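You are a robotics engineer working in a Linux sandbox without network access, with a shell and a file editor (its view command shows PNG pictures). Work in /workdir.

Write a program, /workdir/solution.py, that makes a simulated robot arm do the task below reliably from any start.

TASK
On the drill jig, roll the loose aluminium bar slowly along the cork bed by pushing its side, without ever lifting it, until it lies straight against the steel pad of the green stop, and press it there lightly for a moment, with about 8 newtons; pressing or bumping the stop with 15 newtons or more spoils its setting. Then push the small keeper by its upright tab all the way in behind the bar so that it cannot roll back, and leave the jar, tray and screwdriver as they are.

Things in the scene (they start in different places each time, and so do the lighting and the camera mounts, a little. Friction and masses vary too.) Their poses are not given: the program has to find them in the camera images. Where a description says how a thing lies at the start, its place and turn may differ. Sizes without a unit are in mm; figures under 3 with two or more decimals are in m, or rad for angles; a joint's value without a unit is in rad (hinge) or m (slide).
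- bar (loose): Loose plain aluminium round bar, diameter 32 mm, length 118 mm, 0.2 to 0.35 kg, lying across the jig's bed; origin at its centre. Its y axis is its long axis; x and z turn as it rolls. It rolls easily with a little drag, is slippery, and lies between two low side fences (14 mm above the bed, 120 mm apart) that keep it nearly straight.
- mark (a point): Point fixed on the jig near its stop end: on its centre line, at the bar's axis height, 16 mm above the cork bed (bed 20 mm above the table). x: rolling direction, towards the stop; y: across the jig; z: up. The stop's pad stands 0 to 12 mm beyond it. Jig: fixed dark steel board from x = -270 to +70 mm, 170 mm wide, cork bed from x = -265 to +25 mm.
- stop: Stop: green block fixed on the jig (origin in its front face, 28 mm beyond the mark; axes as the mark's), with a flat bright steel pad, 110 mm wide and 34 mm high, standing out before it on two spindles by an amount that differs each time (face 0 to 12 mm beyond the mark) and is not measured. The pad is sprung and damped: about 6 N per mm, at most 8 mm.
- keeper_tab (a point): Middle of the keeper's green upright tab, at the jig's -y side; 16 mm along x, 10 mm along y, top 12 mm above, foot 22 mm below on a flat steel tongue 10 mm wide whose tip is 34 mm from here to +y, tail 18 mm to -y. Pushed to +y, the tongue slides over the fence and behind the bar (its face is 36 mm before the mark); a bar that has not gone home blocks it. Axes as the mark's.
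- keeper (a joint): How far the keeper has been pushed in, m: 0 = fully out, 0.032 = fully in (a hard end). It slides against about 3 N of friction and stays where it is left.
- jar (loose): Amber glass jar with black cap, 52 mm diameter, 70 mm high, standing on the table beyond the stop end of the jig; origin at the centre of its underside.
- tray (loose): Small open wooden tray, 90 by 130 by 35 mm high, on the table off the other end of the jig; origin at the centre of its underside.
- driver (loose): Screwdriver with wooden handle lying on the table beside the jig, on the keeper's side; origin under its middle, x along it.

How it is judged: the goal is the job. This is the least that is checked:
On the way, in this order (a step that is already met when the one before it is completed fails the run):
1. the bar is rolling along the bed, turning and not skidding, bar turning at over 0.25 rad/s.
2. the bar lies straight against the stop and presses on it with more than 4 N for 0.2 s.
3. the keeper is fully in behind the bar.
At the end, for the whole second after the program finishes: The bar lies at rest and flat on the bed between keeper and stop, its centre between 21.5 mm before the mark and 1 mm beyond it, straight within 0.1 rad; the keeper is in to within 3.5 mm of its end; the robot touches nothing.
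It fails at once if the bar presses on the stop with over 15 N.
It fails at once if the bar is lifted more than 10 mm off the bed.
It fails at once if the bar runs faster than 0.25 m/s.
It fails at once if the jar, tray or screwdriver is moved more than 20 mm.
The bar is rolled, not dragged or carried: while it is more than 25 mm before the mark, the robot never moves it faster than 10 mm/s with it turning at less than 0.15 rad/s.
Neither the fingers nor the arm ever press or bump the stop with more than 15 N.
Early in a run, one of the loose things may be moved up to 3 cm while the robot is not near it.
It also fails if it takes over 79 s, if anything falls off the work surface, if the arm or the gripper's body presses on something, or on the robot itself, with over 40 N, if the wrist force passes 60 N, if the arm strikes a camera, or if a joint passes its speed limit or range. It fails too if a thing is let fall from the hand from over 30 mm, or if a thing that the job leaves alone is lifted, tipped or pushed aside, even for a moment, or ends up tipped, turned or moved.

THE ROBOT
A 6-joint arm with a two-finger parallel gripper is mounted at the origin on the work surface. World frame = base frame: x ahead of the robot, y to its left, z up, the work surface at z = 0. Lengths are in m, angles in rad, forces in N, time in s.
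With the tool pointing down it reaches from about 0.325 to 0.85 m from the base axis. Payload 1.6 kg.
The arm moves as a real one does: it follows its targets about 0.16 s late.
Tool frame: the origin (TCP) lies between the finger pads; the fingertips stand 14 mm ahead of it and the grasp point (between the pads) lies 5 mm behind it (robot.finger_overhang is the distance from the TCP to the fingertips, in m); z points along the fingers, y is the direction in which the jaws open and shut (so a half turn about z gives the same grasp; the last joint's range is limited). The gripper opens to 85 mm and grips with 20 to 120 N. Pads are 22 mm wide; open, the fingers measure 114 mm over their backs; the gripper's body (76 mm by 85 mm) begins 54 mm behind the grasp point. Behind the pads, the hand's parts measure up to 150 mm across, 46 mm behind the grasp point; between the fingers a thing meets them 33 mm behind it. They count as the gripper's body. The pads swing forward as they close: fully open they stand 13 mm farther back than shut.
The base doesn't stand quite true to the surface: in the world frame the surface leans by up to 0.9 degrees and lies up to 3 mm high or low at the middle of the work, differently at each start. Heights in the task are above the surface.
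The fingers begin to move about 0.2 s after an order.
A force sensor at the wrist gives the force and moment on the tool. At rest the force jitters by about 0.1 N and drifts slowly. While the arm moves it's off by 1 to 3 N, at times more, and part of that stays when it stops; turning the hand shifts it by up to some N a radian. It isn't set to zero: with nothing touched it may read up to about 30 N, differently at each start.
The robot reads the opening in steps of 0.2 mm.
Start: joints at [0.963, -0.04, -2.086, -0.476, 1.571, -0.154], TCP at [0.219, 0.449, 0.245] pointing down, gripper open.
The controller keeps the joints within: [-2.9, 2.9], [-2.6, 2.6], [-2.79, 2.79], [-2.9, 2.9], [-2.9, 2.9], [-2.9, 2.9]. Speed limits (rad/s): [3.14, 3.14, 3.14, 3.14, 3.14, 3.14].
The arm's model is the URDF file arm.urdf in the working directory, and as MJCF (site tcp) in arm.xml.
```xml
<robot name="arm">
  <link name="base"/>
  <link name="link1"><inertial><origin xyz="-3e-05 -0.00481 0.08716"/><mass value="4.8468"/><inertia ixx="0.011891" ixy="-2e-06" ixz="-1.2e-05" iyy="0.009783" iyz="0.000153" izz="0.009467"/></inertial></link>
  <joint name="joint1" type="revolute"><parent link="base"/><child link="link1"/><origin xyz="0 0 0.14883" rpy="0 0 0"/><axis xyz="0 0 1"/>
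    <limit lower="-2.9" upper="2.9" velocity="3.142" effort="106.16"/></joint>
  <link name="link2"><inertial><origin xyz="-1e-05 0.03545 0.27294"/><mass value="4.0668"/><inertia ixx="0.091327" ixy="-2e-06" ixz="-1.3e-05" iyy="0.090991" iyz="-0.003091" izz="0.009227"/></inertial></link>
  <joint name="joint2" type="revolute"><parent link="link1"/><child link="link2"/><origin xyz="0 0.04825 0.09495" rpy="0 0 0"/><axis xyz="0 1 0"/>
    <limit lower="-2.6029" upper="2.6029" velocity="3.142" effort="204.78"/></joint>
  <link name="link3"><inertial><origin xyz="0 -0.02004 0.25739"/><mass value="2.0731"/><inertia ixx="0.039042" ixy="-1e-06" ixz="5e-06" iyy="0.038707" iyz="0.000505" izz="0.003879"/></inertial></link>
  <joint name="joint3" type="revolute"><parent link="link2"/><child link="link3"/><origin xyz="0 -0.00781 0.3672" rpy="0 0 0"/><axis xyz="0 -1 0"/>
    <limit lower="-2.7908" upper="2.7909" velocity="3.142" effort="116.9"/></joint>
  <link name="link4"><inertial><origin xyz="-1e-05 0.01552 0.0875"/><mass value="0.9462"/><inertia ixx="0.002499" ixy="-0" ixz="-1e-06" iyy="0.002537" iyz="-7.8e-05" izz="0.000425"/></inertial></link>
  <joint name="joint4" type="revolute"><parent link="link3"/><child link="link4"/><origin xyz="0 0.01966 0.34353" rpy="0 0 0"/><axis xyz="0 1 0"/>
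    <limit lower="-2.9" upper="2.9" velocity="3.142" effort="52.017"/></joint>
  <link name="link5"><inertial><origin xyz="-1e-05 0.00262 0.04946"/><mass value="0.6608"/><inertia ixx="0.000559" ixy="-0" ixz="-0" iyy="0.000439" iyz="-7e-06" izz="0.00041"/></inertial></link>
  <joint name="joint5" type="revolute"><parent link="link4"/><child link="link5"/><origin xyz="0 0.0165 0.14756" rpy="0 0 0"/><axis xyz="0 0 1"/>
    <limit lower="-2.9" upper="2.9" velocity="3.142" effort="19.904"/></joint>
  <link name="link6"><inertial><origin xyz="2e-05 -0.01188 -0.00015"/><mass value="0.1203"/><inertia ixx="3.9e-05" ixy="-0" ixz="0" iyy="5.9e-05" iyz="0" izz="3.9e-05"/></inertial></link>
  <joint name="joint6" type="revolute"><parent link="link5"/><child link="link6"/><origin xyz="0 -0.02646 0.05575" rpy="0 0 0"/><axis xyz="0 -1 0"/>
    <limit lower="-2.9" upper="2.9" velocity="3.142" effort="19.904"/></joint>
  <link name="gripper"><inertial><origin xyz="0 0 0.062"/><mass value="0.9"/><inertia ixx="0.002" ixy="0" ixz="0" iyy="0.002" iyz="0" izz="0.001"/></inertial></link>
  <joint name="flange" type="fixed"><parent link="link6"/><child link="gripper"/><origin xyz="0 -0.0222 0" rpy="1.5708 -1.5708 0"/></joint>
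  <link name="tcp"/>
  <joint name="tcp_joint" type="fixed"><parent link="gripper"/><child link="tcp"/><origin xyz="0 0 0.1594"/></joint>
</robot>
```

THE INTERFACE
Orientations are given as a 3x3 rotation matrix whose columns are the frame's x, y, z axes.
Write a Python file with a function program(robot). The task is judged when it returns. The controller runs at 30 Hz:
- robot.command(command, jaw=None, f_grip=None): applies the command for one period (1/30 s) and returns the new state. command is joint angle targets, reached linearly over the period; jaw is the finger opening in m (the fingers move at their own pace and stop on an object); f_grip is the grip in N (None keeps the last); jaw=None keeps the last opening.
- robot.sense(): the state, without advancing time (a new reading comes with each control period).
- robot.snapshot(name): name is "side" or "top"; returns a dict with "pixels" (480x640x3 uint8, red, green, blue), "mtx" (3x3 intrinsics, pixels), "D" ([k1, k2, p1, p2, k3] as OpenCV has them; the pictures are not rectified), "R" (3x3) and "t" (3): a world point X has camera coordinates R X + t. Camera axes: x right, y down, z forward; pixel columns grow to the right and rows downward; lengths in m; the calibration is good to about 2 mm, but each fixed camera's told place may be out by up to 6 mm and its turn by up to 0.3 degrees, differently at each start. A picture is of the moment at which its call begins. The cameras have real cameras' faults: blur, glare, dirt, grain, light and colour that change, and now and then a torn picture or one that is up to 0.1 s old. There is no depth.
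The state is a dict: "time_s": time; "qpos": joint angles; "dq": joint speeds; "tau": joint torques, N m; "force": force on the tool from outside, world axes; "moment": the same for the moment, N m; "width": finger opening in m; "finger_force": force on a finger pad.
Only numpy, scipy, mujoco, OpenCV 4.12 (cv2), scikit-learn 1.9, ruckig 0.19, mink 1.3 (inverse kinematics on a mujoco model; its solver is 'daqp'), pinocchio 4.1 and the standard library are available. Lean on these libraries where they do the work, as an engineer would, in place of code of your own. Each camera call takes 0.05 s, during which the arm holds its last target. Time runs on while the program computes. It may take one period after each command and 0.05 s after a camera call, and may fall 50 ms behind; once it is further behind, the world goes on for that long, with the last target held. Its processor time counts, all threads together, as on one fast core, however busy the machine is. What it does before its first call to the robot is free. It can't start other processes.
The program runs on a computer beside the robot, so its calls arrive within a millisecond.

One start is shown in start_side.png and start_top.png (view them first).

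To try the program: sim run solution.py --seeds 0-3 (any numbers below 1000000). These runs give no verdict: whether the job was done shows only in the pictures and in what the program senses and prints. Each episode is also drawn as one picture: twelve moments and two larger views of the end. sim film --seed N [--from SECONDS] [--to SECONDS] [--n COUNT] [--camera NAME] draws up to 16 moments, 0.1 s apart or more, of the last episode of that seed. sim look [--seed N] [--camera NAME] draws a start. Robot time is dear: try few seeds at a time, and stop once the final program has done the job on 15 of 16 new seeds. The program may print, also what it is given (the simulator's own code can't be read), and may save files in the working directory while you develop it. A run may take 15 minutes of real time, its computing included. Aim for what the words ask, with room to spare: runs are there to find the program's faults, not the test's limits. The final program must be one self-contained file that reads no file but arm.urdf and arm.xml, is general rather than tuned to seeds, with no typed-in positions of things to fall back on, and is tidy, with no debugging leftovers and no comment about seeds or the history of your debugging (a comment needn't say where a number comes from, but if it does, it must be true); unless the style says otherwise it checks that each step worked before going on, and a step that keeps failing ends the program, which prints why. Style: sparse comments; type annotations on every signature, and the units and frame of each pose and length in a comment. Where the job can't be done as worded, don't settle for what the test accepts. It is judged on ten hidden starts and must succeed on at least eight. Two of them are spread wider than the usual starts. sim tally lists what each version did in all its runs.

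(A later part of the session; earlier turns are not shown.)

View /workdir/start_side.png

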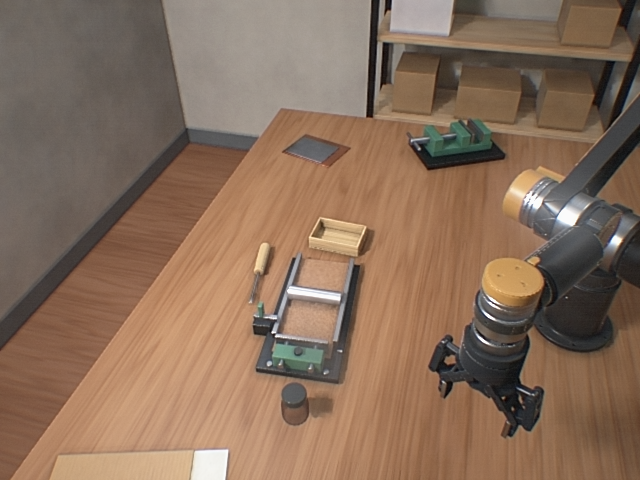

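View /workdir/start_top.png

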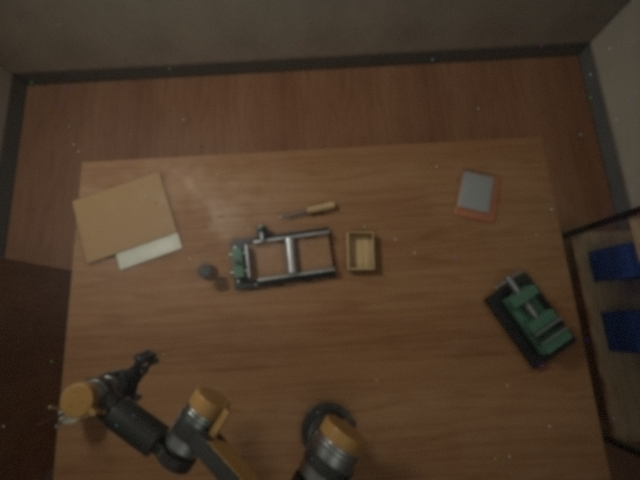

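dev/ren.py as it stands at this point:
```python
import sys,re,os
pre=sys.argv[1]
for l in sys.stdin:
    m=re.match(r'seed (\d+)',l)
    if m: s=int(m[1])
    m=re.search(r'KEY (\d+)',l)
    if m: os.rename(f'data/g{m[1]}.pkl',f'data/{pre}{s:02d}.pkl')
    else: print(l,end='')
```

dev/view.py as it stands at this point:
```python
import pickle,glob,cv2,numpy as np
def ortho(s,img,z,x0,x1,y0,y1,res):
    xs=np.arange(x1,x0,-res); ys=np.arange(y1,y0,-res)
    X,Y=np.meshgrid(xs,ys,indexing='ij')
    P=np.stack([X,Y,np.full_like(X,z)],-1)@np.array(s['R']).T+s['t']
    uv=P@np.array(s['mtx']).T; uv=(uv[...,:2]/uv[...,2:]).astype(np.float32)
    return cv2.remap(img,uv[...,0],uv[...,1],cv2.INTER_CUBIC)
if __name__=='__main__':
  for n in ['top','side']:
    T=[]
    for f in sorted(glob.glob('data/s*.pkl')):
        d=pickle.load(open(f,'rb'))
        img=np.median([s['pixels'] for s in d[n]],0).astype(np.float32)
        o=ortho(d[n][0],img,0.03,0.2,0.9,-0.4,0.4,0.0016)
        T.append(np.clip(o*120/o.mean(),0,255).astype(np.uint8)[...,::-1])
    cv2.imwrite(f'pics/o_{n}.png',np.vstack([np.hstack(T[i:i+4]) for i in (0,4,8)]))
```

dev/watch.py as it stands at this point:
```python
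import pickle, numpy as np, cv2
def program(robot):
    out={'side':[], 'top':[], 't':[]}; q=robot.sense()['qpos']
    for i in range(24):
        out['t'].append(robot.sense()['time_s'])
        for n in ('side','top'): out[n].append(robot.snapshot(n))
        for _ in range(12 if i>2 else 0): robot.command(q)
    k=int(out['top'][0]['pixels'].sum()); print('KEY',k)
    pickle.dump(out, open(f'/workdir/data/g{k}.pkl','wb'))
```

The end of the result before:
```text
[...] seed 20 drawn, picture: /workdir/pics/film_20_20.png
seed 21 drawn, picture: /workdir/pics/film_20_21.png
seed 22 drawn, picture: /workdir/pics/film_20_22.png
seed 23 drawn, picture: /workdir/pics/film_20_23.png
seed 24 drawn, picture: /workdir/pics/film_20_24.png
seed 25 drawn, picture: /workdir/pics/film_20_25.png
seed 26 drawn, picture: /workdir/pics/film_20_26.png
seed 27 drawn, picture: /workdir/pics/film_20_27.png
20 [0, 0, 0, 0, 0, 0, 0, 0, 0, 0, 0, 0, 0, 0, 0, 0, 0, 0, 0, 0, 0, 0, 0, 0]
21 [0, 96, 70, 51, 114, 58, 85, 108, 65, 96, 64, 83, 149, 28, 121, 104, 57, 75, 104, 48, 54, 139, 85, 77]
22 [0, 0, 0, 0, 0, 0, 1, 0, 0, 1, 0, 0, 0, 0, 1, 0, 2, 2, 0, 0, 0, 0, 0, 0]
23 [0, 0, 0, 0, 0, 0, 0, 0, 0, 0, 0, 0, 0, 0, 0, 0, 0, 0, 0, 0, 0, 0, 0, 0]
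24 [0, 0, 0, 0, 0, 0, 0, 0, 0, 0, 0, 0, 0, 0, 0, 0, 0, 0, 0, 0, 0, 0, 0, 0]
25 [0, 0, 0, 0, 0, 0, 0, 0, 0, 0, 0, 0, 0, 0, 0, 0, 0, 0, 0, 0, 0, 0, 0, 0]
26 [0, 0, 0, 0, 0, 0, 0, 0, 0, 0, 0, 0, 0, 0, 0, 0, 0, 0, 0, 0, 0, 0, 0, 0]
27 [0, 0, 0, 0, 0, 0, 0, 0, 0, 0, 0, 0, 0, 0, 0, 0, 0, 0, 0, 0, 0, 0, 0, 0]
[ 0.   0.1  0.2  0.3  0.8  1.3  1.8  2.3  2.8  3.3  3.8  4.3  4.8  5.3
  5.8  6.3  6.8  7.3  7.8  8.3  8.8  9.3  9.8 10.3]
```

```bash
cd /workdir; cat > dev/vision.py <<'E'
from __future__ import annotations

from dataclasses import dataclass
from typing import Any, Callable

import cv2
import mink
import mujoco
import numpy as np
import ruckig

Array = np.ndarray

# Units are m, rad, s and N unless a comment says otherwise.
# Jig frame: origin on the table under the mark, x towards the stop, y across the jig, z up.
# A jig pose is (x, y, yaw) of that frame in the world frame.
BED_Z = 0.020
BAR_RADIUS = 0.016
BAR_Z = BED_Z + BAR_RADIUS

# Boxes (x0, x1, y0, y1, z0, z1) in mm, jig frame, in drawing order; None stands for the bar.
JIG_PARTS = (
    (-270, 70, -85, 85, 0, 14),  # board
    (-265, 25, -62, 62, 14, 20),  # cork
    (-60, -25, -115, -80, 0, 32),  # keeper's guide
    (-265, -10, -68, -60, 20, 34),  # fence
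    None,
    (-265, -10, 60, 68, 14, 34),  # fence
    (-46, -36, -114, -62, 34, 46),  # keeper's tongue
    (5, 14, -55, 55, 21, 55),  # pad, at about its mean setting
    (28, 61, -50, 50, 14, 50),  # stop
    (-49, -33, -101, -91, 46, 80),  # keeper's tab
)


def rot_z(angle: float) -> Array:
    c, s = np.cos(angle), np.sin(angle)
    return np.array([[c, -s, 0.0], [s, c, 0.0], [0.0, 0.0, 1.0]])


def to_world(pose: Array, points: Array) -> Array:
    """Points (m) from the jig frame to the world frame."""
    return points @ rot_z(pose[2]).T + [pose[0], pose[1], 0.0]


@dataclass
class Picture:
    rgb: Array
    camera: dict[str, Any]

    @classmethod
    def take(cls: type[Picture], robot: Any, name: str, count: int = 3) -> Picture:
        """The median of a few frames, which drops grain and torn frames."""
        shots = [robot.snapshot(name) for _ in range(count)]
        return cls(np.median([s["pixels"] for s in shots], axis=0).astype(np.float32), shots[-1])

    def project(self: Picture, points: Array) -> Array:
        """Pixels of points given in m, world frame."""
        c = self.camera
        uv, _ = cv2.projectPoints(points.reshape(-1, 3), cv2.Rodrigues(c["R"])[0], c["t"], c["mtx"], c["D"])
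        return uv.reshape(*points.shape[:-1], 2).astype(np.float32)

    def sample(self: Picture, points: Array) -> Array:
        """Colours on a 2D grid of points given in m, world frame."""
        return cv2.remap(self.rgb, self.project(points), None, cv2.INTER_LINEAR, borderMode=cv2.BORDER_REPLICATE)

    def eye(self: Picture, pose: Array) -> Array:
        """The camera's position, m, jig frame."""
        return (-self.camera["t"] @ self.camera["R"] - [pose[0], pose[1], 0.0]) @ rot_z(pose[2])


def grid(xs: Array | float, ys: Array | float, zs: Array | float) -> Array:
    return np.stack(np.meshgrid(xs, ys, zs, indexing="ij"), axis=-1).squeeze()


def tint(rgb: Array, brightness: float = 0.1) -> Array:
    """Log colour ratios, which shadows hardly change, and a small share of log brightness."""
    r, g, b = np.moveaxis(np.log(np.maximum(rgb, 0) + 15), -1, 0)
    return np.stack([r - g, 0.7 * (g - b), brightness * g], axis=-1).astype(np.float32)


def search_jig(picture: Picture) -> tuple[float, Array]:
    """Match score and rough jig pose, from a plan-view template tried all over the table."""
    step, half, middle = 0.005, 42, -0.1  # m per cell; cells; x of the board's middle, m, jig frame
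    plan = (((-270, 70, -85, 85), (50, 50, 50)), ((-265, 0, -68, 68), (120, 120, 120)),
            ((-265, 0, -60, 60), (160, 120, 80)), ((28, 61, -50, 50), (55, 100, 75)),
            ((-55, -27, -115, -68), (50, 55, 50)))  # (x0, x1, y0, y1) in mm, jig frame, and colour

    def contrast(rgb: Array) -> Array:
        features = tint(rgb, 0.3)[..., [0, 2]]
        return features - cv2.blur(features, (45, 45))

    table = grid(np.arange(0.05, 1.05, step), np.arange(-0.6, 0.6, step), 0.025)  # m, world frame
    scene = contrast(picture.sample(table))
    matches = []
    for yaw in np.radians(np.arange(-180, 180, 4)):
        template = np.full((2 * half + 1, 2 * half + 1, 3), (150, 105, 75), np.float32)
        for (x0, x1, y0, y1), colour in plan:
            corners = np.array([(x0, y0), (x1, y0), (x1, y1), (x0, y1)]) / 1000 - [middle, 0]
            cells = corners @ rot_z(yaw)[:2, :2].T / step + half
            cv2.fillConvexPoly(template, np.round(cells * 16).astype(np.int32), colour, shift=4)
        scores = cv2.matchTemplate(scene, contrast(cv2.GaussianBlur(template, (0, 0), 1)), cv2.TM_CCOEFF_NORMED)
        _, score, _, (col, row) = cv2.minMaxLoc(scores)
        x, y, _ = table[col + half, row + half] - middle * rot_z(yaw)[:, 0]
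        matches.append((score, np.array([x, y, yaw])))
    return max(matches, key=lambda match: match[0])


def bar_profile(picture: Picture, pose: Array, xs: Array) -> Array:
    return np.median(picture.sample(to_world(pose, grid(xs, np.linspace(-0.04, 0.04, 41), BAR_Z))), axis=1)


def visible_faces(picture: Picture, pose: Array, bar_x: float) -> list[Array]:
    """Point sets (m, jig frame) whose hulls are the faces the camera sees, in drawing order."""
    eye, faces = picture.eye(pose), []
    for part in JIG_PARTS:
        if part is None:
            faces.append(np.array([(bar_x + BAR_RADIUS * np.cos(a), y, BAR_Z + BAR_RADIUS * np.sin(a))
                                   for a in np.linspace(0, 2 * np.pi, 24) for y in (-0.059, 0.059)]))
            continue
        box = np.reshape(part, (3, 2)) / 1000
        corners = grid(*box).reshape(-1, 3)
        for axis, (low, high) in enumerate(box):
            if not low <= eye[axis] <= high:
                faces.append(corners[corners[:, axis] == np.clip(eye[axis], low, high)])
    return faces


def fit_jig(picture: Picture, pose: Array, bar_x: float, blur: float) -> tuple[float, Array]:
    """Refine the jig pose by drawing its faces (blur in pixels); also the share of the picture explained."""
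    fine = 4
    faces = visible_faces(picture, pose, bar_x)
    surround = grid(np.array([-0.285, 0.085]), np.array([-0.13, 0.1]), np.array([0.0, 0.04]))  # m, jig frame
    outline = cv2.convexHull(picture.project(to_world(pose, surround.reshape(-1, 3))).astype(np.int32))
    left, top, width, height = cv2.boundingRect(outline)
    mask = cv2.fillConvexPoly(np.zeros((height, width), np.uint8), outline - (left, top), 1) > 0
    patch = cv2.getRectSubPix(picture.rgb, (width, height), (left + (width - 1) / 2, top + (height - 1) / 2))
    seen = cv2.GaussianBlur(patch * (100 / patch.mean()), (0, 0), 0.7)[mask]

    def draw(at: Array, colours: Array) -> Array:
        canvas = np.empty((height * fine, width * fine, 3), np.uint8)
        cv2.rectangle(canvas, (0, 0), (width * fine, height * fine), colours[0].tolist(), cv2.FILLED)
        for face, colour in zip(faces, colours[1:]):
            uv = (picture.project(to_world(at, face)) - (left, top) + 0.5) * fine - 0.5
            cv2.fillConvexPoly(canvas, cv2.convexHull(np.round(uv * 16).astype(np.int32)), colour.tolist(), shift=4)
        small = cv2.resize(canvas, (width, height), interpolation=cv2.INTER_AREA)
        return cv2.GaussianBlur(small.astype(np.float32), (0, 0), blur)[mask]

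    steps = np.array([0.001, 0.001, 0.005])
    for _ in range(8):
        cover = np.stack([draw(pose, np.outer(one, [255.0] * 3))[:, 0] / 255 for one in np.eye(len(faces) + 1)], 1)
        colours = cover.T @ seen / (cover.sum(axis=0)[:, None] + 1e-6)
        colours += np.linalg.solve(cover.T @ cover + 3 * np.eye(len(colours)), cover.T @ (seen - cover @ colours))
        before = pose
        for _ in range(3):
            error = tint(seen) - tint(draw(pose, colours))
            weight = (1 + np.sum(error**2, axis=1, keepdims=True) / 0.075**2) ** -0.5
            slopes = [(tint(draw(pose + d, colours)) - tint(draw(pose - d, colours))) * weight / 2 for d in np.diag(steps)]
            change = np.linalg.lstsq(np.reshape(slopes, (3, -1)).T, (error * weight).ravel(), rcond=None)[0]
            pose = pose + np.clip(1.5*change, -4, 4) * steps
        if np.all(np.abs(pose - before) < 0.25 * steps):
            break
    return float(1 - error.var(axis=0).sum() / tint(seen).var(axis=0).sum()), pose
E
sed -i 's/scene = contrast(picture.sample(table))/scene = contrast(picture.sample(table.swapaxes(0, 1)))/' dev/vision.py
cat > dev/tv.py <<'E'
import pickle,glob,time,sys
from vision import *
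cv2.setNumThreads(1)
rows=[];P={}
for f in sorted(glob.glob('data/s*.pkl')):
    d=pickle.load(open(f,'rb')); row=[]; ps=[]
    for n in ('top','side'):
        pic=Picture(np.median([s['pixels'] for s in d[n][:3]],0).astype(np.float32),d[n][0])
        t=time.time(); sc,p=search_jig(pic); t1=time.time()
        xs=np.arange(-.262,-.02,.001)
        if n=='top':
            p0=p; o=bar_profile(pic,p,xs); c=o[:,2]/o.sum(1); bar=xs[np.argmax(np.convolve(c-np.median(c),np.ones(31),'same'))]
        q,p=fit_jig(pic,p0,bar,1.5 if n=='top' else 1.); p0=p; ps.append(p); P[f,n]=(pic,p)
        print(f if n=='top' else '',round(sc,2),round(q,2),np.round((p-(ps[0] if n=='side' else 0))*1000,1),round(t1-t,2),round(time.time()-t1,2),end=' ')
        o=bar_profile(pic,p,xs); T=tint(o)
        im=np.full((80,len(xs)*3,3),255,np.uint8); im[:20]=np.repeat(o,3,0)[None,:,::-1]
        for k,col in enumerate([(0,0,255),(255,0,0),(0,0,0)]):
            cv2.polylines(im,[np.int32(np.c_[np.arange(len(xs))*3,40-120*(T[:,k]-np.median(T[:,k]))])],False,col)
        row.append(im)
    print(); rows.append(np.hstack(row))
cv2.imwrite('pics/p.png',np.vstack(rows)); pickle.dump(P,open('data/P.pk','wb'))
E
OMP_NUM_THREADS=1 python dev/tv.py
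```

View /workdir/pics/p.png

```text
data/s00.pkl 0.63 0.87 [ 599.2   22.9 1226.3] 0.29 0.24  0.62 0.86 [-8.1  0.3  7.1] 0.29 0.84 
data/s01.pkl 0.81 0.94 [ 432.7   85.1 1882.6] 0.27 0.37  0.63 0.83 [  2.5 -10.1   1.7] 0.28 0.5 
data/s02.pkl 0.77 0.93 [ 494.1  159.6 1281.4] 0.28 0.15  0.6 0.87 [ 1.2  3.6 -1.9] 0.29 0.46 
data/s03.pkl 0.8 0.94 [ 577.    64.9 1625.9] 0.29 0.28  0.58 0.83 [0.7 0.6 3.5] 0.28 0.3 
data/s04.pkl 0.81 0.94 [ 581.1   86.1 1271.4] 0.29 0.23  0.63 0.83 [3.1 3.5 8. ] 0.29 0.66 
data/s05.pkl 0.72 0.9 [ 602.5  228.  1412.7] 0.28 0.26  0.32 0.66 [ 0.5 -0.9 -2.1] 0.28 0.23 
data/s06.pkl 0.81 0.94 [ 593.5   73.  1486.3] 0.29 0.24  0.6 0.88 [ 3.3 -1.  -7.2] 0.3 0.43 
data/s07.pkl 0.8 0.94 [ 548.4   91.7 1379.3] 0.31 0.32  0.62 0.9 [ 3.5 -0.  -4.5] 0.3 0.44 
data/s08.pkl 0.73 0.93 [ 462.7  192.7 1769. ] 0.28 0.23  0.64 0.87 [-4.4 -7.4  2.7] 0.28 0.44 
data/s20.pkl 0.78 0.93 [ 549.2  108.3 1589.9] 0.29 0.15  0.64 0.89 [ 6.9 -0.1  0.6] 0.28 0.61 
data/s21.pkl 0.83 0.95 [ 520.3  104.5 1281. ] 0.29 0.24  0.65 0.9 [-10.9  -3.4   2. ] 0.29 0.92 
data/s22.pkl 0.77 0.92 [ 538.7   18.7 1668. ] 0.31 0.21  0.62 0.9 [-2.2  3.   7.8] 0.3 0.39 
data/s23.pkl 0.8 0.94 [ 504.6  136.2 1295.7] 0.29 0.23  0.61 0.91 [-1.9  1.4  7.8] 0.29 0.34 
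data/s24.pkl 0.78 0.93 [ 601.1  108.1 1574. ] 0.29 0.29  0.62 0.85 [  9.9 -18.6  -2.5] 0.28 0.87 
data/s25.pkl 0.79 0.93 [ 498.1   40.1 1481.4] 0.3 0.15  0.62 0.87 [ 3.5 -0.  -5.2] 0.28 0.41 
data/s26.pkl 0.8 0.91 [ 605.5  -32.4 1715.9] 0.28 0.25  0.42 0.73 [8.6 3.3 5. ] 0.29 0.55 
data/s27.pkl 0.82 0.95 [ 619.    82.9 1447.5] 0.29 0.22  0.61 0.87 [-9.8  2.  -4.3] 0.28 0.82 
data/s90.pkl 0.74 0.87 [ 551.3  159.1 1758.5] 0.27 0.14  0.65 0.89 [-8.4 11.3  9.4] 0.27 0.66 
data/s91.pkl 0.69 0.8 [ 482.6  107.4 1238.6] 0.27 0.3  0.61 0.93 [10.6  0.2  4.1] 0.27 0.65 
data/s92.pkl 0.84 0.94 [ 586.4   -3.  1320. ] 0.27 0.29  0.65 0.87 [ 0.1  8.9 10.9] 0.27 0.78
```

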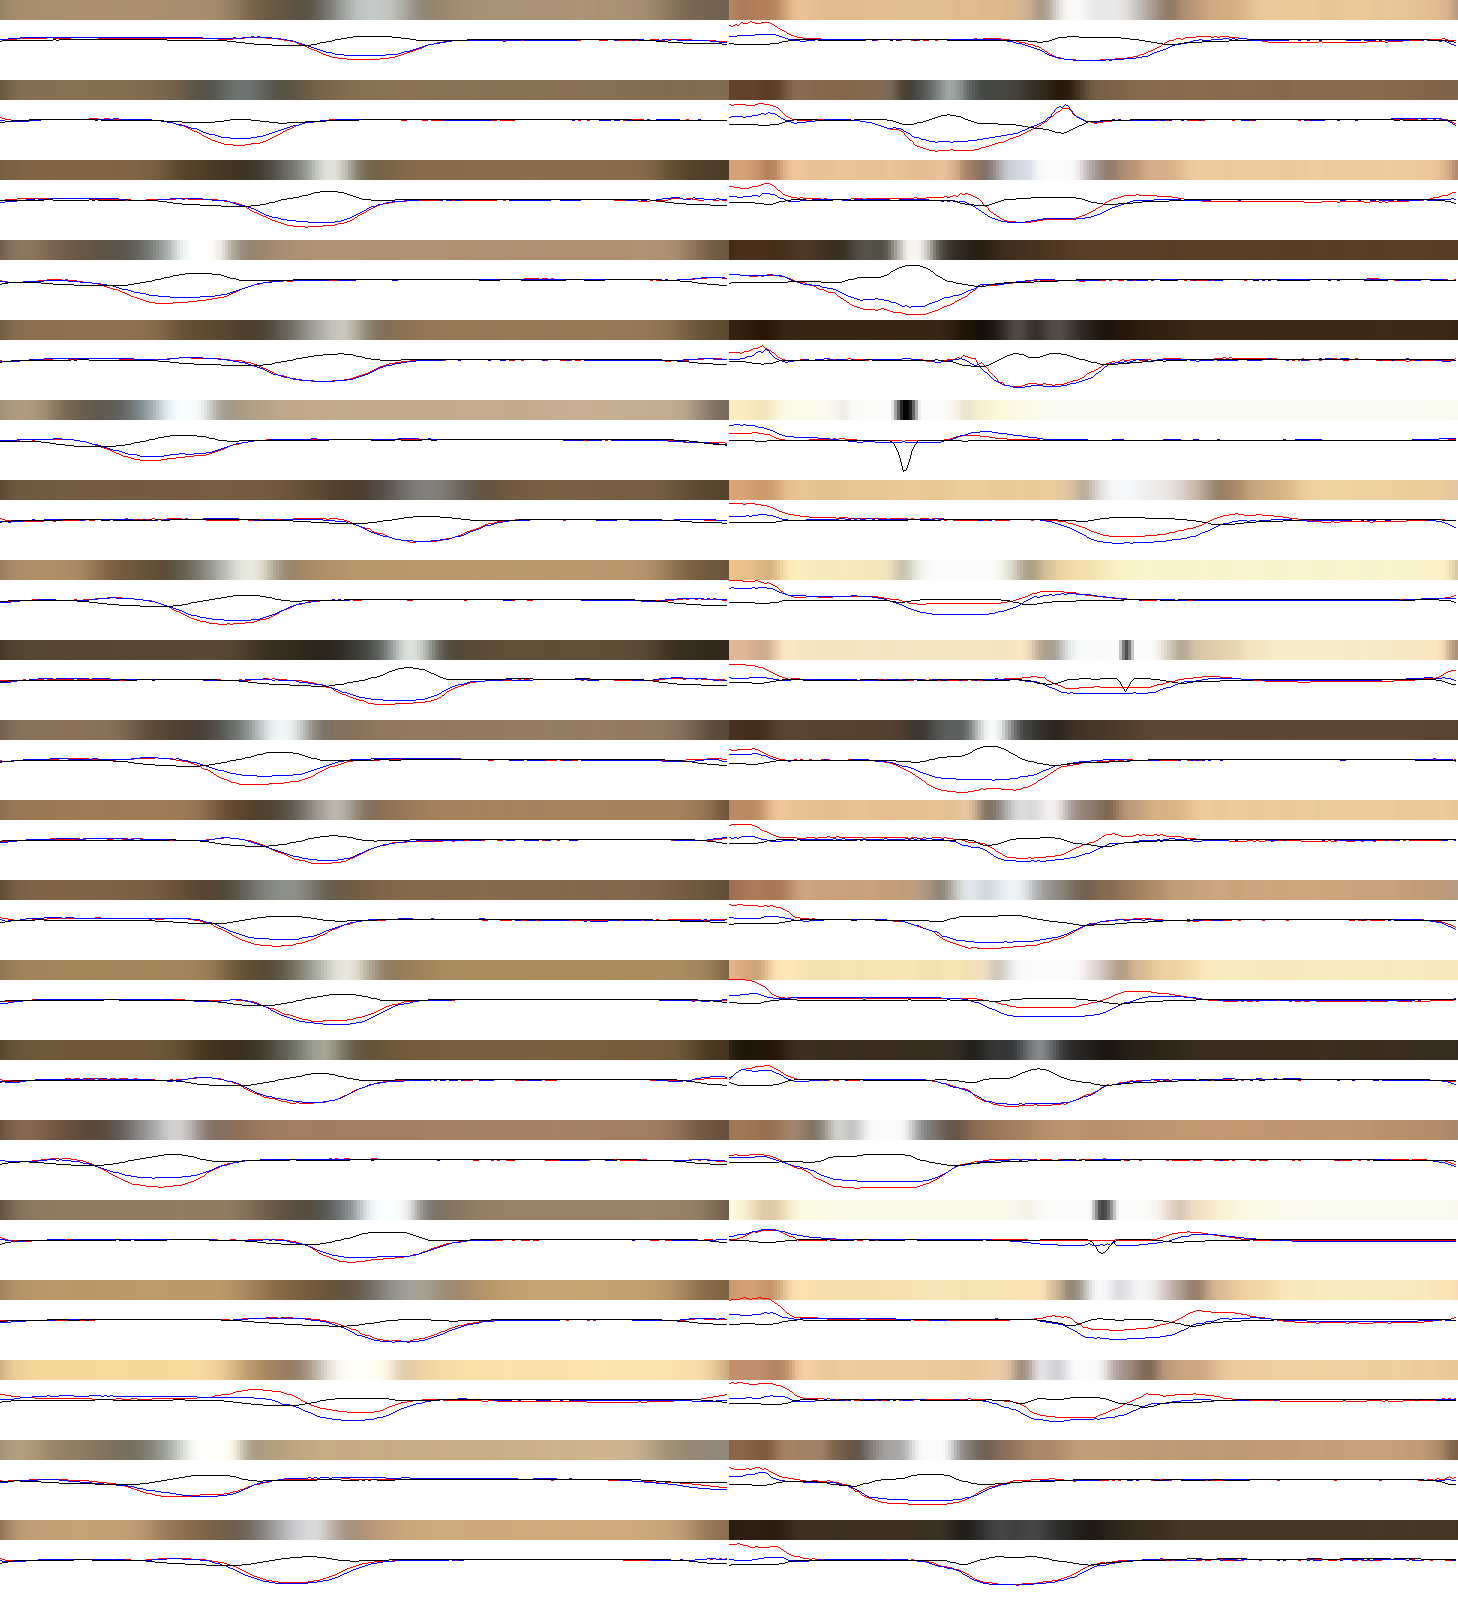

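```bash
cd /workdir; python - <<'E'
s=open('dev/vision.py').read()
s='"""Roll the bar against the jig\'s stop, press it lightly, and push the keeper in behind it."""\n'+s
s=s.replace("import ruckig\n","import ruckig\nfrom scipy.signal import find_peaks\n")
a=s.index("def bar_profile"); b=s.index("def visible_faces")
s=s[:a]+'''def find_bar(picture: Picture, pose: Array) -> float | None:
    """The bar's x (m, jig frame): the first grey band on the warm cork. None if it doesn't show."""
    step, behind = 0.001, 15
    xs = np.arange(-0.285, 0.035, step)
    colours = np.median(picture.sample(to_world(pose, grid(xs, np.linspace(-0.025, 0.04, 33), BAR_Z))), axis=1)
    warmth = tint(colours)[:, :2].sum(axis=1)
    grey = np.maximum(np.median(warmth[(xs > -0.24) & (xs < -0.03)]) - warmth, 0)
    eye = picture.eye(pose) - [-0.1, 0.0, BAR_Z]
    half = round(BAR_RADIUS * np.hypot(eye[0], eye[2]) / eye[2] / step)
    scores = np.correlate(grey, np.r_[np.full(behind, -1 / behind), np.full(2 * half, 0.5 / half)])
    peaks, _ = find_peaks(scores, height=max(0.08, 0.45 * scores.max()), distance=2 * half)
    return float(xs[peaks[0] + behind + half]) if len(peaks) else None


def find_tab(picture: Picture, pose: Array) -> float | None:
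    """The y of the keeper's green tab (m, jig frame) in an oblique view. None if it doesn't show."""
    ys = np.arange(-0.12, -0.04, 0.0005)
    colours = picture.sample(to_world(pose, grid(TAB_X, ys, np.linspace(0.055, 0.078, 12))))
    r, g, b = np.moveaxis(np.log(colours + 15), -1, 0)
    green = np.convolve((g - 0.7 * r - 0.3 * b).mean(axis=1), np.full(21, 1 / 21), "valid")
    return float(ys[10 + np.argmax(green)]) if green.max() - np.median(green) > 0.03 else None


'''+s[b:]
s=s.replace("BAR_Z = BED_Z + BAR_RADIUS\n","""BAR_Z = BED_Z + BAR_RADIUS
PAD_X = (0.0, 0.012)  # range of the pad's face, jig frame
TAB_X, TAB_Y = -0.041, -0.096  # the keeper's tab when out, jig frame
TAB_HALF = 0.005  # along y
KEEPER_TRAVEL = 0.032
MARGIN = 0.016  # allowance for the cameras' error

FINGER_HALF = 0.011  # from the TCP to the fingers' edges, along tool x
FINGER_BACK = 0.012  # from the TCP to a shut finger's back, along tool y
ROLL_JAW = 0.040
ROLL_Z, TAB_Z, CLEAR_Z = 0.028, 0.060, 0.110  # fingertip heights, jig frame
PRESS_FORCE = 8.0
DT = 1 / 30
TRIES = 3
""")
s=s.replace("1.5*change","1.5 * change")
s+='''

class StepFailed(Exception):
    """A step did not do what it should."""


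class Jig:
    """The jig's pose as each camera sees it, and their blend, which the arm works in."""

    def __init__(self: Jig, robot: Any) -> None:
        self.robot = robot
        top, side = Picture.take(robot, "top"), Picture.take(robot, "side")
        score, rough = search_jig(top)
        bar_x = find_bar(top, rough)
        if score < 0.4 or bar_x is None:
            raise StepFailed("no jig with a bar on it is in view")
        top_fit, self.top_pose = fit_jig(top, rough, bar_x, 1.5)
        side_fit, self.side_pose = fit_jig(side, self.top_pose, bar_x, 1.0)
        if min(top_fit, side_fit) < 0.4 or np.any(np.abs(self.top_pose - self.side_pose) > (0.03, 0.03, 0.05)):
            raise StepFailed("the cameras disagree about the jig")
        self.pose = 0.55 * self.top_pose + 0.45 * self.side_pose

    def bar_from_top(self: Jig) -> float:
        """The bar's x, m, jig frame. The arm must be out of the view."""
        bar_x = find_bar(Picture.take(self.robot, "top"), self.top_pose)
        if bar_x is None:
            raise StepFailed("the bar is not to be seen on the bed")
        return bar_x

    def bar_from_side(self: Jig, last_x: float) -> float:
        """The bar's x, m, jig frame; last_x if glare hides it."""
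        bar_x = find_bar(Picture.take(self.robot, "side"), self.side_pose)
        return bar_x if bar_x is not None and abs(bar_x - last_x) < 0.04 else last_x

    def keeper_travel(self: Jig) -> float | None:
        """How far the keeper is in, m; None if glare hides it."""
        tab_y = find_tab(Picture.take(self.robot, "side"), self.side_pose)
        return None if tab_y is None else tab_y - TAB_Y


class Arm:
    """Moves the fingertips (m, jig frame) with the tool pointing down and its jaws across the jig."""

    def __init__(self: Arm, robot: Any, model: mujoco.MjModel, jig_pose: Array) -> None:
        self.robot, self.jig_pose = robot, jig_pose
        self.axes = rot_z(jig_pose[2])
        self.state = robot.sense()
        self.park_q = np.array(self.state["qpos"])
        self.q = self.park_q.copy()
        self.jaw = ROLL_JAW
        self.kinematics = mink.Configuration(model)
        self.task = mink.FrameTask("tcp", "site", position_cost=1.0, orientation_cost=0.3)
        self.target = self.tip()
        self.forces: list[Array] = []  # N, jig axes, one for each period
        turns = [self.axes @ np.diag([s, -s, -1.0]) for s in (1.0, -1.0)]
        self.turn = min(turns, key=lambda turn: abs(self.solve(np.array([-0.1, 0.0, CLEAR_Z]), turn)[5]))

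    def tip(self: Arm) -> Array:
        """Measured fingertip position, m, jig frame."""
        self.kinematics.update(self.state["qpos"])
        tcp = self.kinematics.get_transform_frame_to_world("tcp", "site").translation()
        return (tcp - [*self.jig_pose[:2], self.robot.finger_overhang]) @ self.axes

    def solve(self: Arm, tip: Array, turn: Array) -> Array:
        """Joint angles for a fingertip position (m, jig frame) and tool orientation (world frame)."""
        tcp = to_world(self.jig_pose, tip) + [0.0, 0.0, self.robot.finger_overhang]
        self.task.set_target(mink.SE3.from_rotation_and_translation(mink.SO3.from_matrix(turn), tcp))
        self.kinematics.update(self.q)
        for _ in range(100):
            if np.linalg.norm(self.task.compute_error(self.kinematics)) < 1e-6:
                break
            change = mink.solve_ik(self.kinematics, [self.task], 1.0, "daqp", damping=1e-6)
            self.kinematics.integrate_inplace(change, 0.2 / max(0.2, np.abs(change).max()))
        return self.kinematics.q

    def reach(self: Arm, tip: Array) -> Array:
        q = self.solve(tip, self.turn)
        if np.linalg.norm(self.task.compute_error(self.kinematics)) > 1e-3:
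            raise StepFailed("the jig is out of reach")
        return q

    def send(self: Arm, q: Array) -> None:
        self.q = q
        self.state = self.robot.command(q, jaw=self.jaw, f_grip=40.0)
        self.forces.append(self.state["force"] @ self.axes)

    def step_to(self: Arm, tip: Array) -> None:
        """One period towards a fingertip position, m, jig frame."""
        self.send(self.reach(tip))
        self.target = tip

    def wait(self: Arm, seconds: float) -> None:
        for _ in range(round(seconds / DT)):
            self.send(self.q)

    def force(self: Arm, periods: int = 2) -> Array:
        """The mean of the latest readings, offset included, jig axes."""
        return np.mean(self.forces[-periods:], axis=0)

    def swing(self: Arm, q: Array) -> None:
        """A free move in joint space."""
        start, span = self.q, max(np.abs(q - self.q).max(), 1e-6)
        for done in ramp(span, 1.0, 2.0):
            self.send(start + (q - start) * done / span)
        self.wait(0.3)

    def hover(self: Arm, x: float, y: float) -> None:
        """Swing to the clear height over a point, m, jig frame."""
        tip = np.array([x, y, CLEAR_Z])
        self.swing(self.reach(tip))
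        self.target = tip

    def park(self: Arm) -> None:
        """Rise, then swing out of the cameras' view."""
        if self.target[2] < CLEAR_Z:
            self.slide(Z, CLEAR_Z, 0.1)
        self.swing(self.park_q)
        self.target = self.tip()

    def slide(self: Arm, axis: int, goal: float, speed: float, limit: float = np.inf) -> Array | None:
        """Move along a jig axis to goal (m, jig frame), or until the resisting force rises by limit.

        Returns the force reading from just before that contact, or None if there was none."""
        start, sign = self.target, np.sign(goal - self.target[axis])
        first = max(len(self.forces) - 3, 0)
        for done in ramp(abs(goal - start[axis]), speed, 4 * speed):
            self.step_to(start + sign * done * np.eye(3)[axis])
            count = len(self.forces)
            free = np.median(self.forces[max(first, count - 45):max(first + 3, count - 15)], axis=0)
            if sign * (free - self.force())[axis] > limit:
                return free
        return None


def ramp(distance: float, speed: float, acceleration: float) -> list[float]:
    """Jerk-limited progress from 0 to distance, one value for each period."""
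    request, path = ruckig.InputParameter(1), ruckig.Trajectory(1)
    request.current_position, request.target_position = [0.0], [distance]
    request.max_velocity, request.max_acceleration, request.max_jerk = [speed], [acceleration], [6 * acceleration]
    ruckig.Ruckig(1).calculate(request, path)
    return [path.at_time(min(t, path.duration))[0][0] for t in np.arange(DT, path.duration + DT, DT)]


def program(robot: Any) -> None:
    cv2.setNumThreads(1)
    model = mujoco.MjModel.from_xml_path("arm.xml")
    jig = Jig(robot)
    arm = Arm(robot, model, jig.pose)
    robot.note('pose', jig.pose, jig.top_pose, jig.side_pose, jig.keeper_travel())
    lead = BAR_RADIUS + FINGER_HALF
    bar_x = jig.bar_from_top()
    arm.hover(bar_x - lead - 0.02, 0.0)
    robot.note('hover', bar_x, jig.bar_from_side(bar_x))
    robot.note('down', arm.slide(Z, 0.065, 0.08, 8), arm.slide(Z, ROLL_Z, 0.02, 4))
    arm.wait(0.3)
    robot.note('touch', arm.slide(X, bar_x - lead + 0.01, 0.009, 4))
    robot.note('roll', arm.slide(X, -BAR_RADIUS - lead - MARGIN, 0.025, 4))
    free = arm.slide(X, PAD_X[1] - BAR_RADIUS - lead + MARGIN, 0.004, 2.5)
    robot.note('contact', free, arm.tip(), arm.target)
    arm.wait(0.4)
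    for _ in range(60):
        arm.step_to(arm.target + [np.clip((PRESS_FORCE - (free - arm.force())[X]) * 0.0004, -0.003, 0.003) * DT, 0, 0])
    robot.note('pressed', free - arm.force(), arm.tip())
    arm.slide(X, arm.target[X] - 0.004, 0.002)
    arm.slide(X, arm.target[X] - 0.008, 0.02)
    robot.note('released')
    arm.park()
    robot.note('parked', jig.bar_from_top(), jig.bar_from_side(0))
    arm.jaw = 0.0
    y0 = TAB_Y - TAB_HALF - FINGER_BACK
    arm.hover(TAB_X, y0 - 0.02)
    robot.note('down', arm.slide(Z, TAB_Z, 0.03, 5))
    arm.wait(0.3)
    free = arm.slide(Y, y0 + KEEPER_TRAVEL + MARGIN, 0.006, 6)
    robot.note('in', free, arm.tip(), arm.target)
    arm.step_to(arm.target - [0, 0.001, 0])
    arm.slide(Y, arm.target[Y] - 0.012, 0.02)
    arm.park()
    robot.note('parked', jig.bar_from_top(), jig.keeper_travel())
'''
s=s.replace("BED_Z = 0.020","X, Y, Z = range(3)\nBED_Z = 0.020")
open('dev/v1.py','w').write(s)
E
cat > dev/wrap.py <<'E'


_program = program
class _Log:
    def __init__(s, r): s.r=r; s.finger_overhang=r.finger_overhang; s.log=[]; s.notes=[]; s.shots=[]
    def sense(s): return s.r.sense()
    def snapshot(s,n):
        x=s.r.snapshot(n); s.shots.append((n,s.r.sense()['time_s'],x)); return x
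    def command(s,q,**k):
        st=s.r.command(q,**k); s.log.append((np.array(q),st)); return st
    def note(s,*a):
        t=s.r.sense()['time_s']; s.notes.append((t,*a)); print(round(t,2),a[0],*[x if x is None else np.round(x,4) for x in a[1:]])
def program(robot):
    import pickle
    L=_Log(robot); J=[]
    init=Jig.__init__
    def ji(self,r): init(self,r); J[:]=[self.pose,self.top_pose,self.side_pose]; print('pose',np.round(self.pose,3),np.round((self.side_pose-self.top_pose)*1000,1))
    Jig.__init__=ji
    try: _program(L)
    finally:
        k=int(L.shots[0][2]['pixels'].sum()); print('KEY',k)
        pickle.dump(dict(log=L.log,notes=L.notes,shots=L.shots,J=J),open(f'/workdir/data/g{k}.pkl','wb'))
E
cat > dev/plot.py <<'E'
import sys,pickle,numpy as np,cv2,mujoco
m=mujoco.MjModel.from_xml_path('arm.xml');D=mujoco.MjData(m)
def load(k):
    d=pickle.load(open(f'data/r{int(k):02d}.pkl','rb'));p=d['J'][0];c,s=np.cos(p[2]),np.sin(p[2]);A=np.array([[c,-s,0],[s,c,0],[0,0,1]])
    def fk(q): D.qpos[:]=q;mujoco.mj_kinematics(m,D);return (D.site_xpos[0]-[p[0],p[1],.014])@A*1000
    t=np.array([s['time_s'] for q,s in d['log']]);C=np.array([fk(q) for q,s in d['log']]);M=np.array([fk(s['qpos']) for q,s in d['log']]);F=np.array([s['force']@A for q,s in d['log']])
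    return d,t,C,M,F
def panel(t,Y,lo,hi,stp,title,H=300,W=1800):
    im=np.full((H,W,3),255,np.uint8);fx=lambda x:(x-t[0])/(t[-1]-t[0])*(W-1);fy=lambda y:(hi-y)/(hi-lo)*H
    for y in np.arange(lo,hi,stp): cv2.line(im,(0,int(fy(y))),(W,int(fy(y))),(220,)*3);cv2.putText(im,f'{y:g}',(0,int(fy(y))),0,.4,(0,0,0))
    for x in range(int(t[0])+1,int(t[-1])+1): cv2.line(im,(int(fx(x)),0),(int(fx(x)),H),(230,)*3);cv2.putText(im,str(x),(int(fx(x)),10),0,.35,(0,0,0))
    for k,c in enumerate([(0,0,255),(0,160,0),(255,0,0)]): cv2.polylines(im,[np.int32(np.c_[fx(t),fy(Y[:,k])])],False,c,1,cv2.LINE_AA)
    cv2.putText(im,title,(50,30),0,.6,(0,0,0));im[-1]=0;return im
if __name__=='__main__':
    R=[]
    for k in sys.argv[1:]:
        d,t,C,M,F=load(k);i=np.argmax(C[:,2]<40)
        R+=[panel(t,F-F[i],-20,10,2,f'{k} force xyz=rgb'),panel(t,M-np.r_[C[:5],C[:-5]],-4,4,1,'meas-cmd(lagged)',160)]
        if len(sys.argv)<4:R.append(panel(t,M,-260,120,40,'pos',200))
    cv2.imwrite('pics/plot.png',np.vstack(R))
E
cat dev/v1.py dev/wrap.py > dev/t.py; time sim run dev/t.py --seeds 0-1 | python dev/ren.py r; python dev/plot.py 0 1
```

```text
seed 0: ran (48.78 s, 1.57 s of it while the program computed)
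  peaks (forces smoothed over 0.04 s; joint_speed as a share of its limit): {'wrist_N': 15.57, 'joint_speed': 0.32}
  printed:
    pose [0.596 0.024 1.229] [-8.5 -0.9  6. ]
    1.95 pose [0.5958 0.024  1.2289] [0.5997 0.0245 1.2262] [0.5911 0.0235 1.2322] -0.0005
    4.75 hover -0.146 -0.143
    8.05 down None None
    12.12 touch None
    16.72 roll None
    20.18 contact [ 13.5198  -1.6169 -20.8724] [-0.0471 -0.0001  0.028 ] [-0.046  0.     0.028]
    22.58 pressed [ 7.4335 -2.3779 -3.0287] [-0.0464 -0.0003  0.0279]
    25.85 released
    29.65 parked -0.022 -0.018
    34.02 down None
    42.88 in [ 14.6579  -4.9671 -20.255 ] [-0.0412 -0.0843  0.0602] [-0.041  -0.0829  0.06  ]
    47.42 parked -0.022 0.031
seed 1: ran (50.13 s, 1.27 s of it while the program computed)
  peaks (forces smoothed over 0.04 s; joint_speed as a share of its limit): {'wrist_N': 15.26, 'joint_speed': 0.32}
  printed:
    pose [0.434 0.081 1.883] [  2.7 -10.4   0.9]
    1.67 pose [0.4336 0.0811 1.8831] [0.4324 0.0858 1.8827] [0.4351 0.0754 1.8836] 0.0005
    4.33 hover -0.187 -0.19
    7.63 down None None
    11.7 touch None
    17.93 roll None
    21.8 contact [-10.8052   3.2719  -5.3288] [-0.0454 -0.0001  0.0282] [-0.0444  0.      0.028 ]
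    24.2 pressed [7.3631 0.494  0.177 ] [-0.0443 -0.0001  0.0283]
    27.47 released
    31.33 parked -0.013 -0.015
    35.83 down None
    44.07 in [-10.8901   0.2089  -1.8127] [-0.041  -0.0881  0.0603] [-0.041  -0.0866  0.06  ]
    48.77 parked -0.015 0.026
seed 0 drawn, picture: /workdir/pics/film_22_0.png
seed 1 drawn, picture: /workdir/pics/film_22_1.png
2 run

real	0m44.577s
user	0m0.045s
sys	0m0.010s
```

View /workdir/pics/plot.png

View /workdir/pics/film_22_1.png

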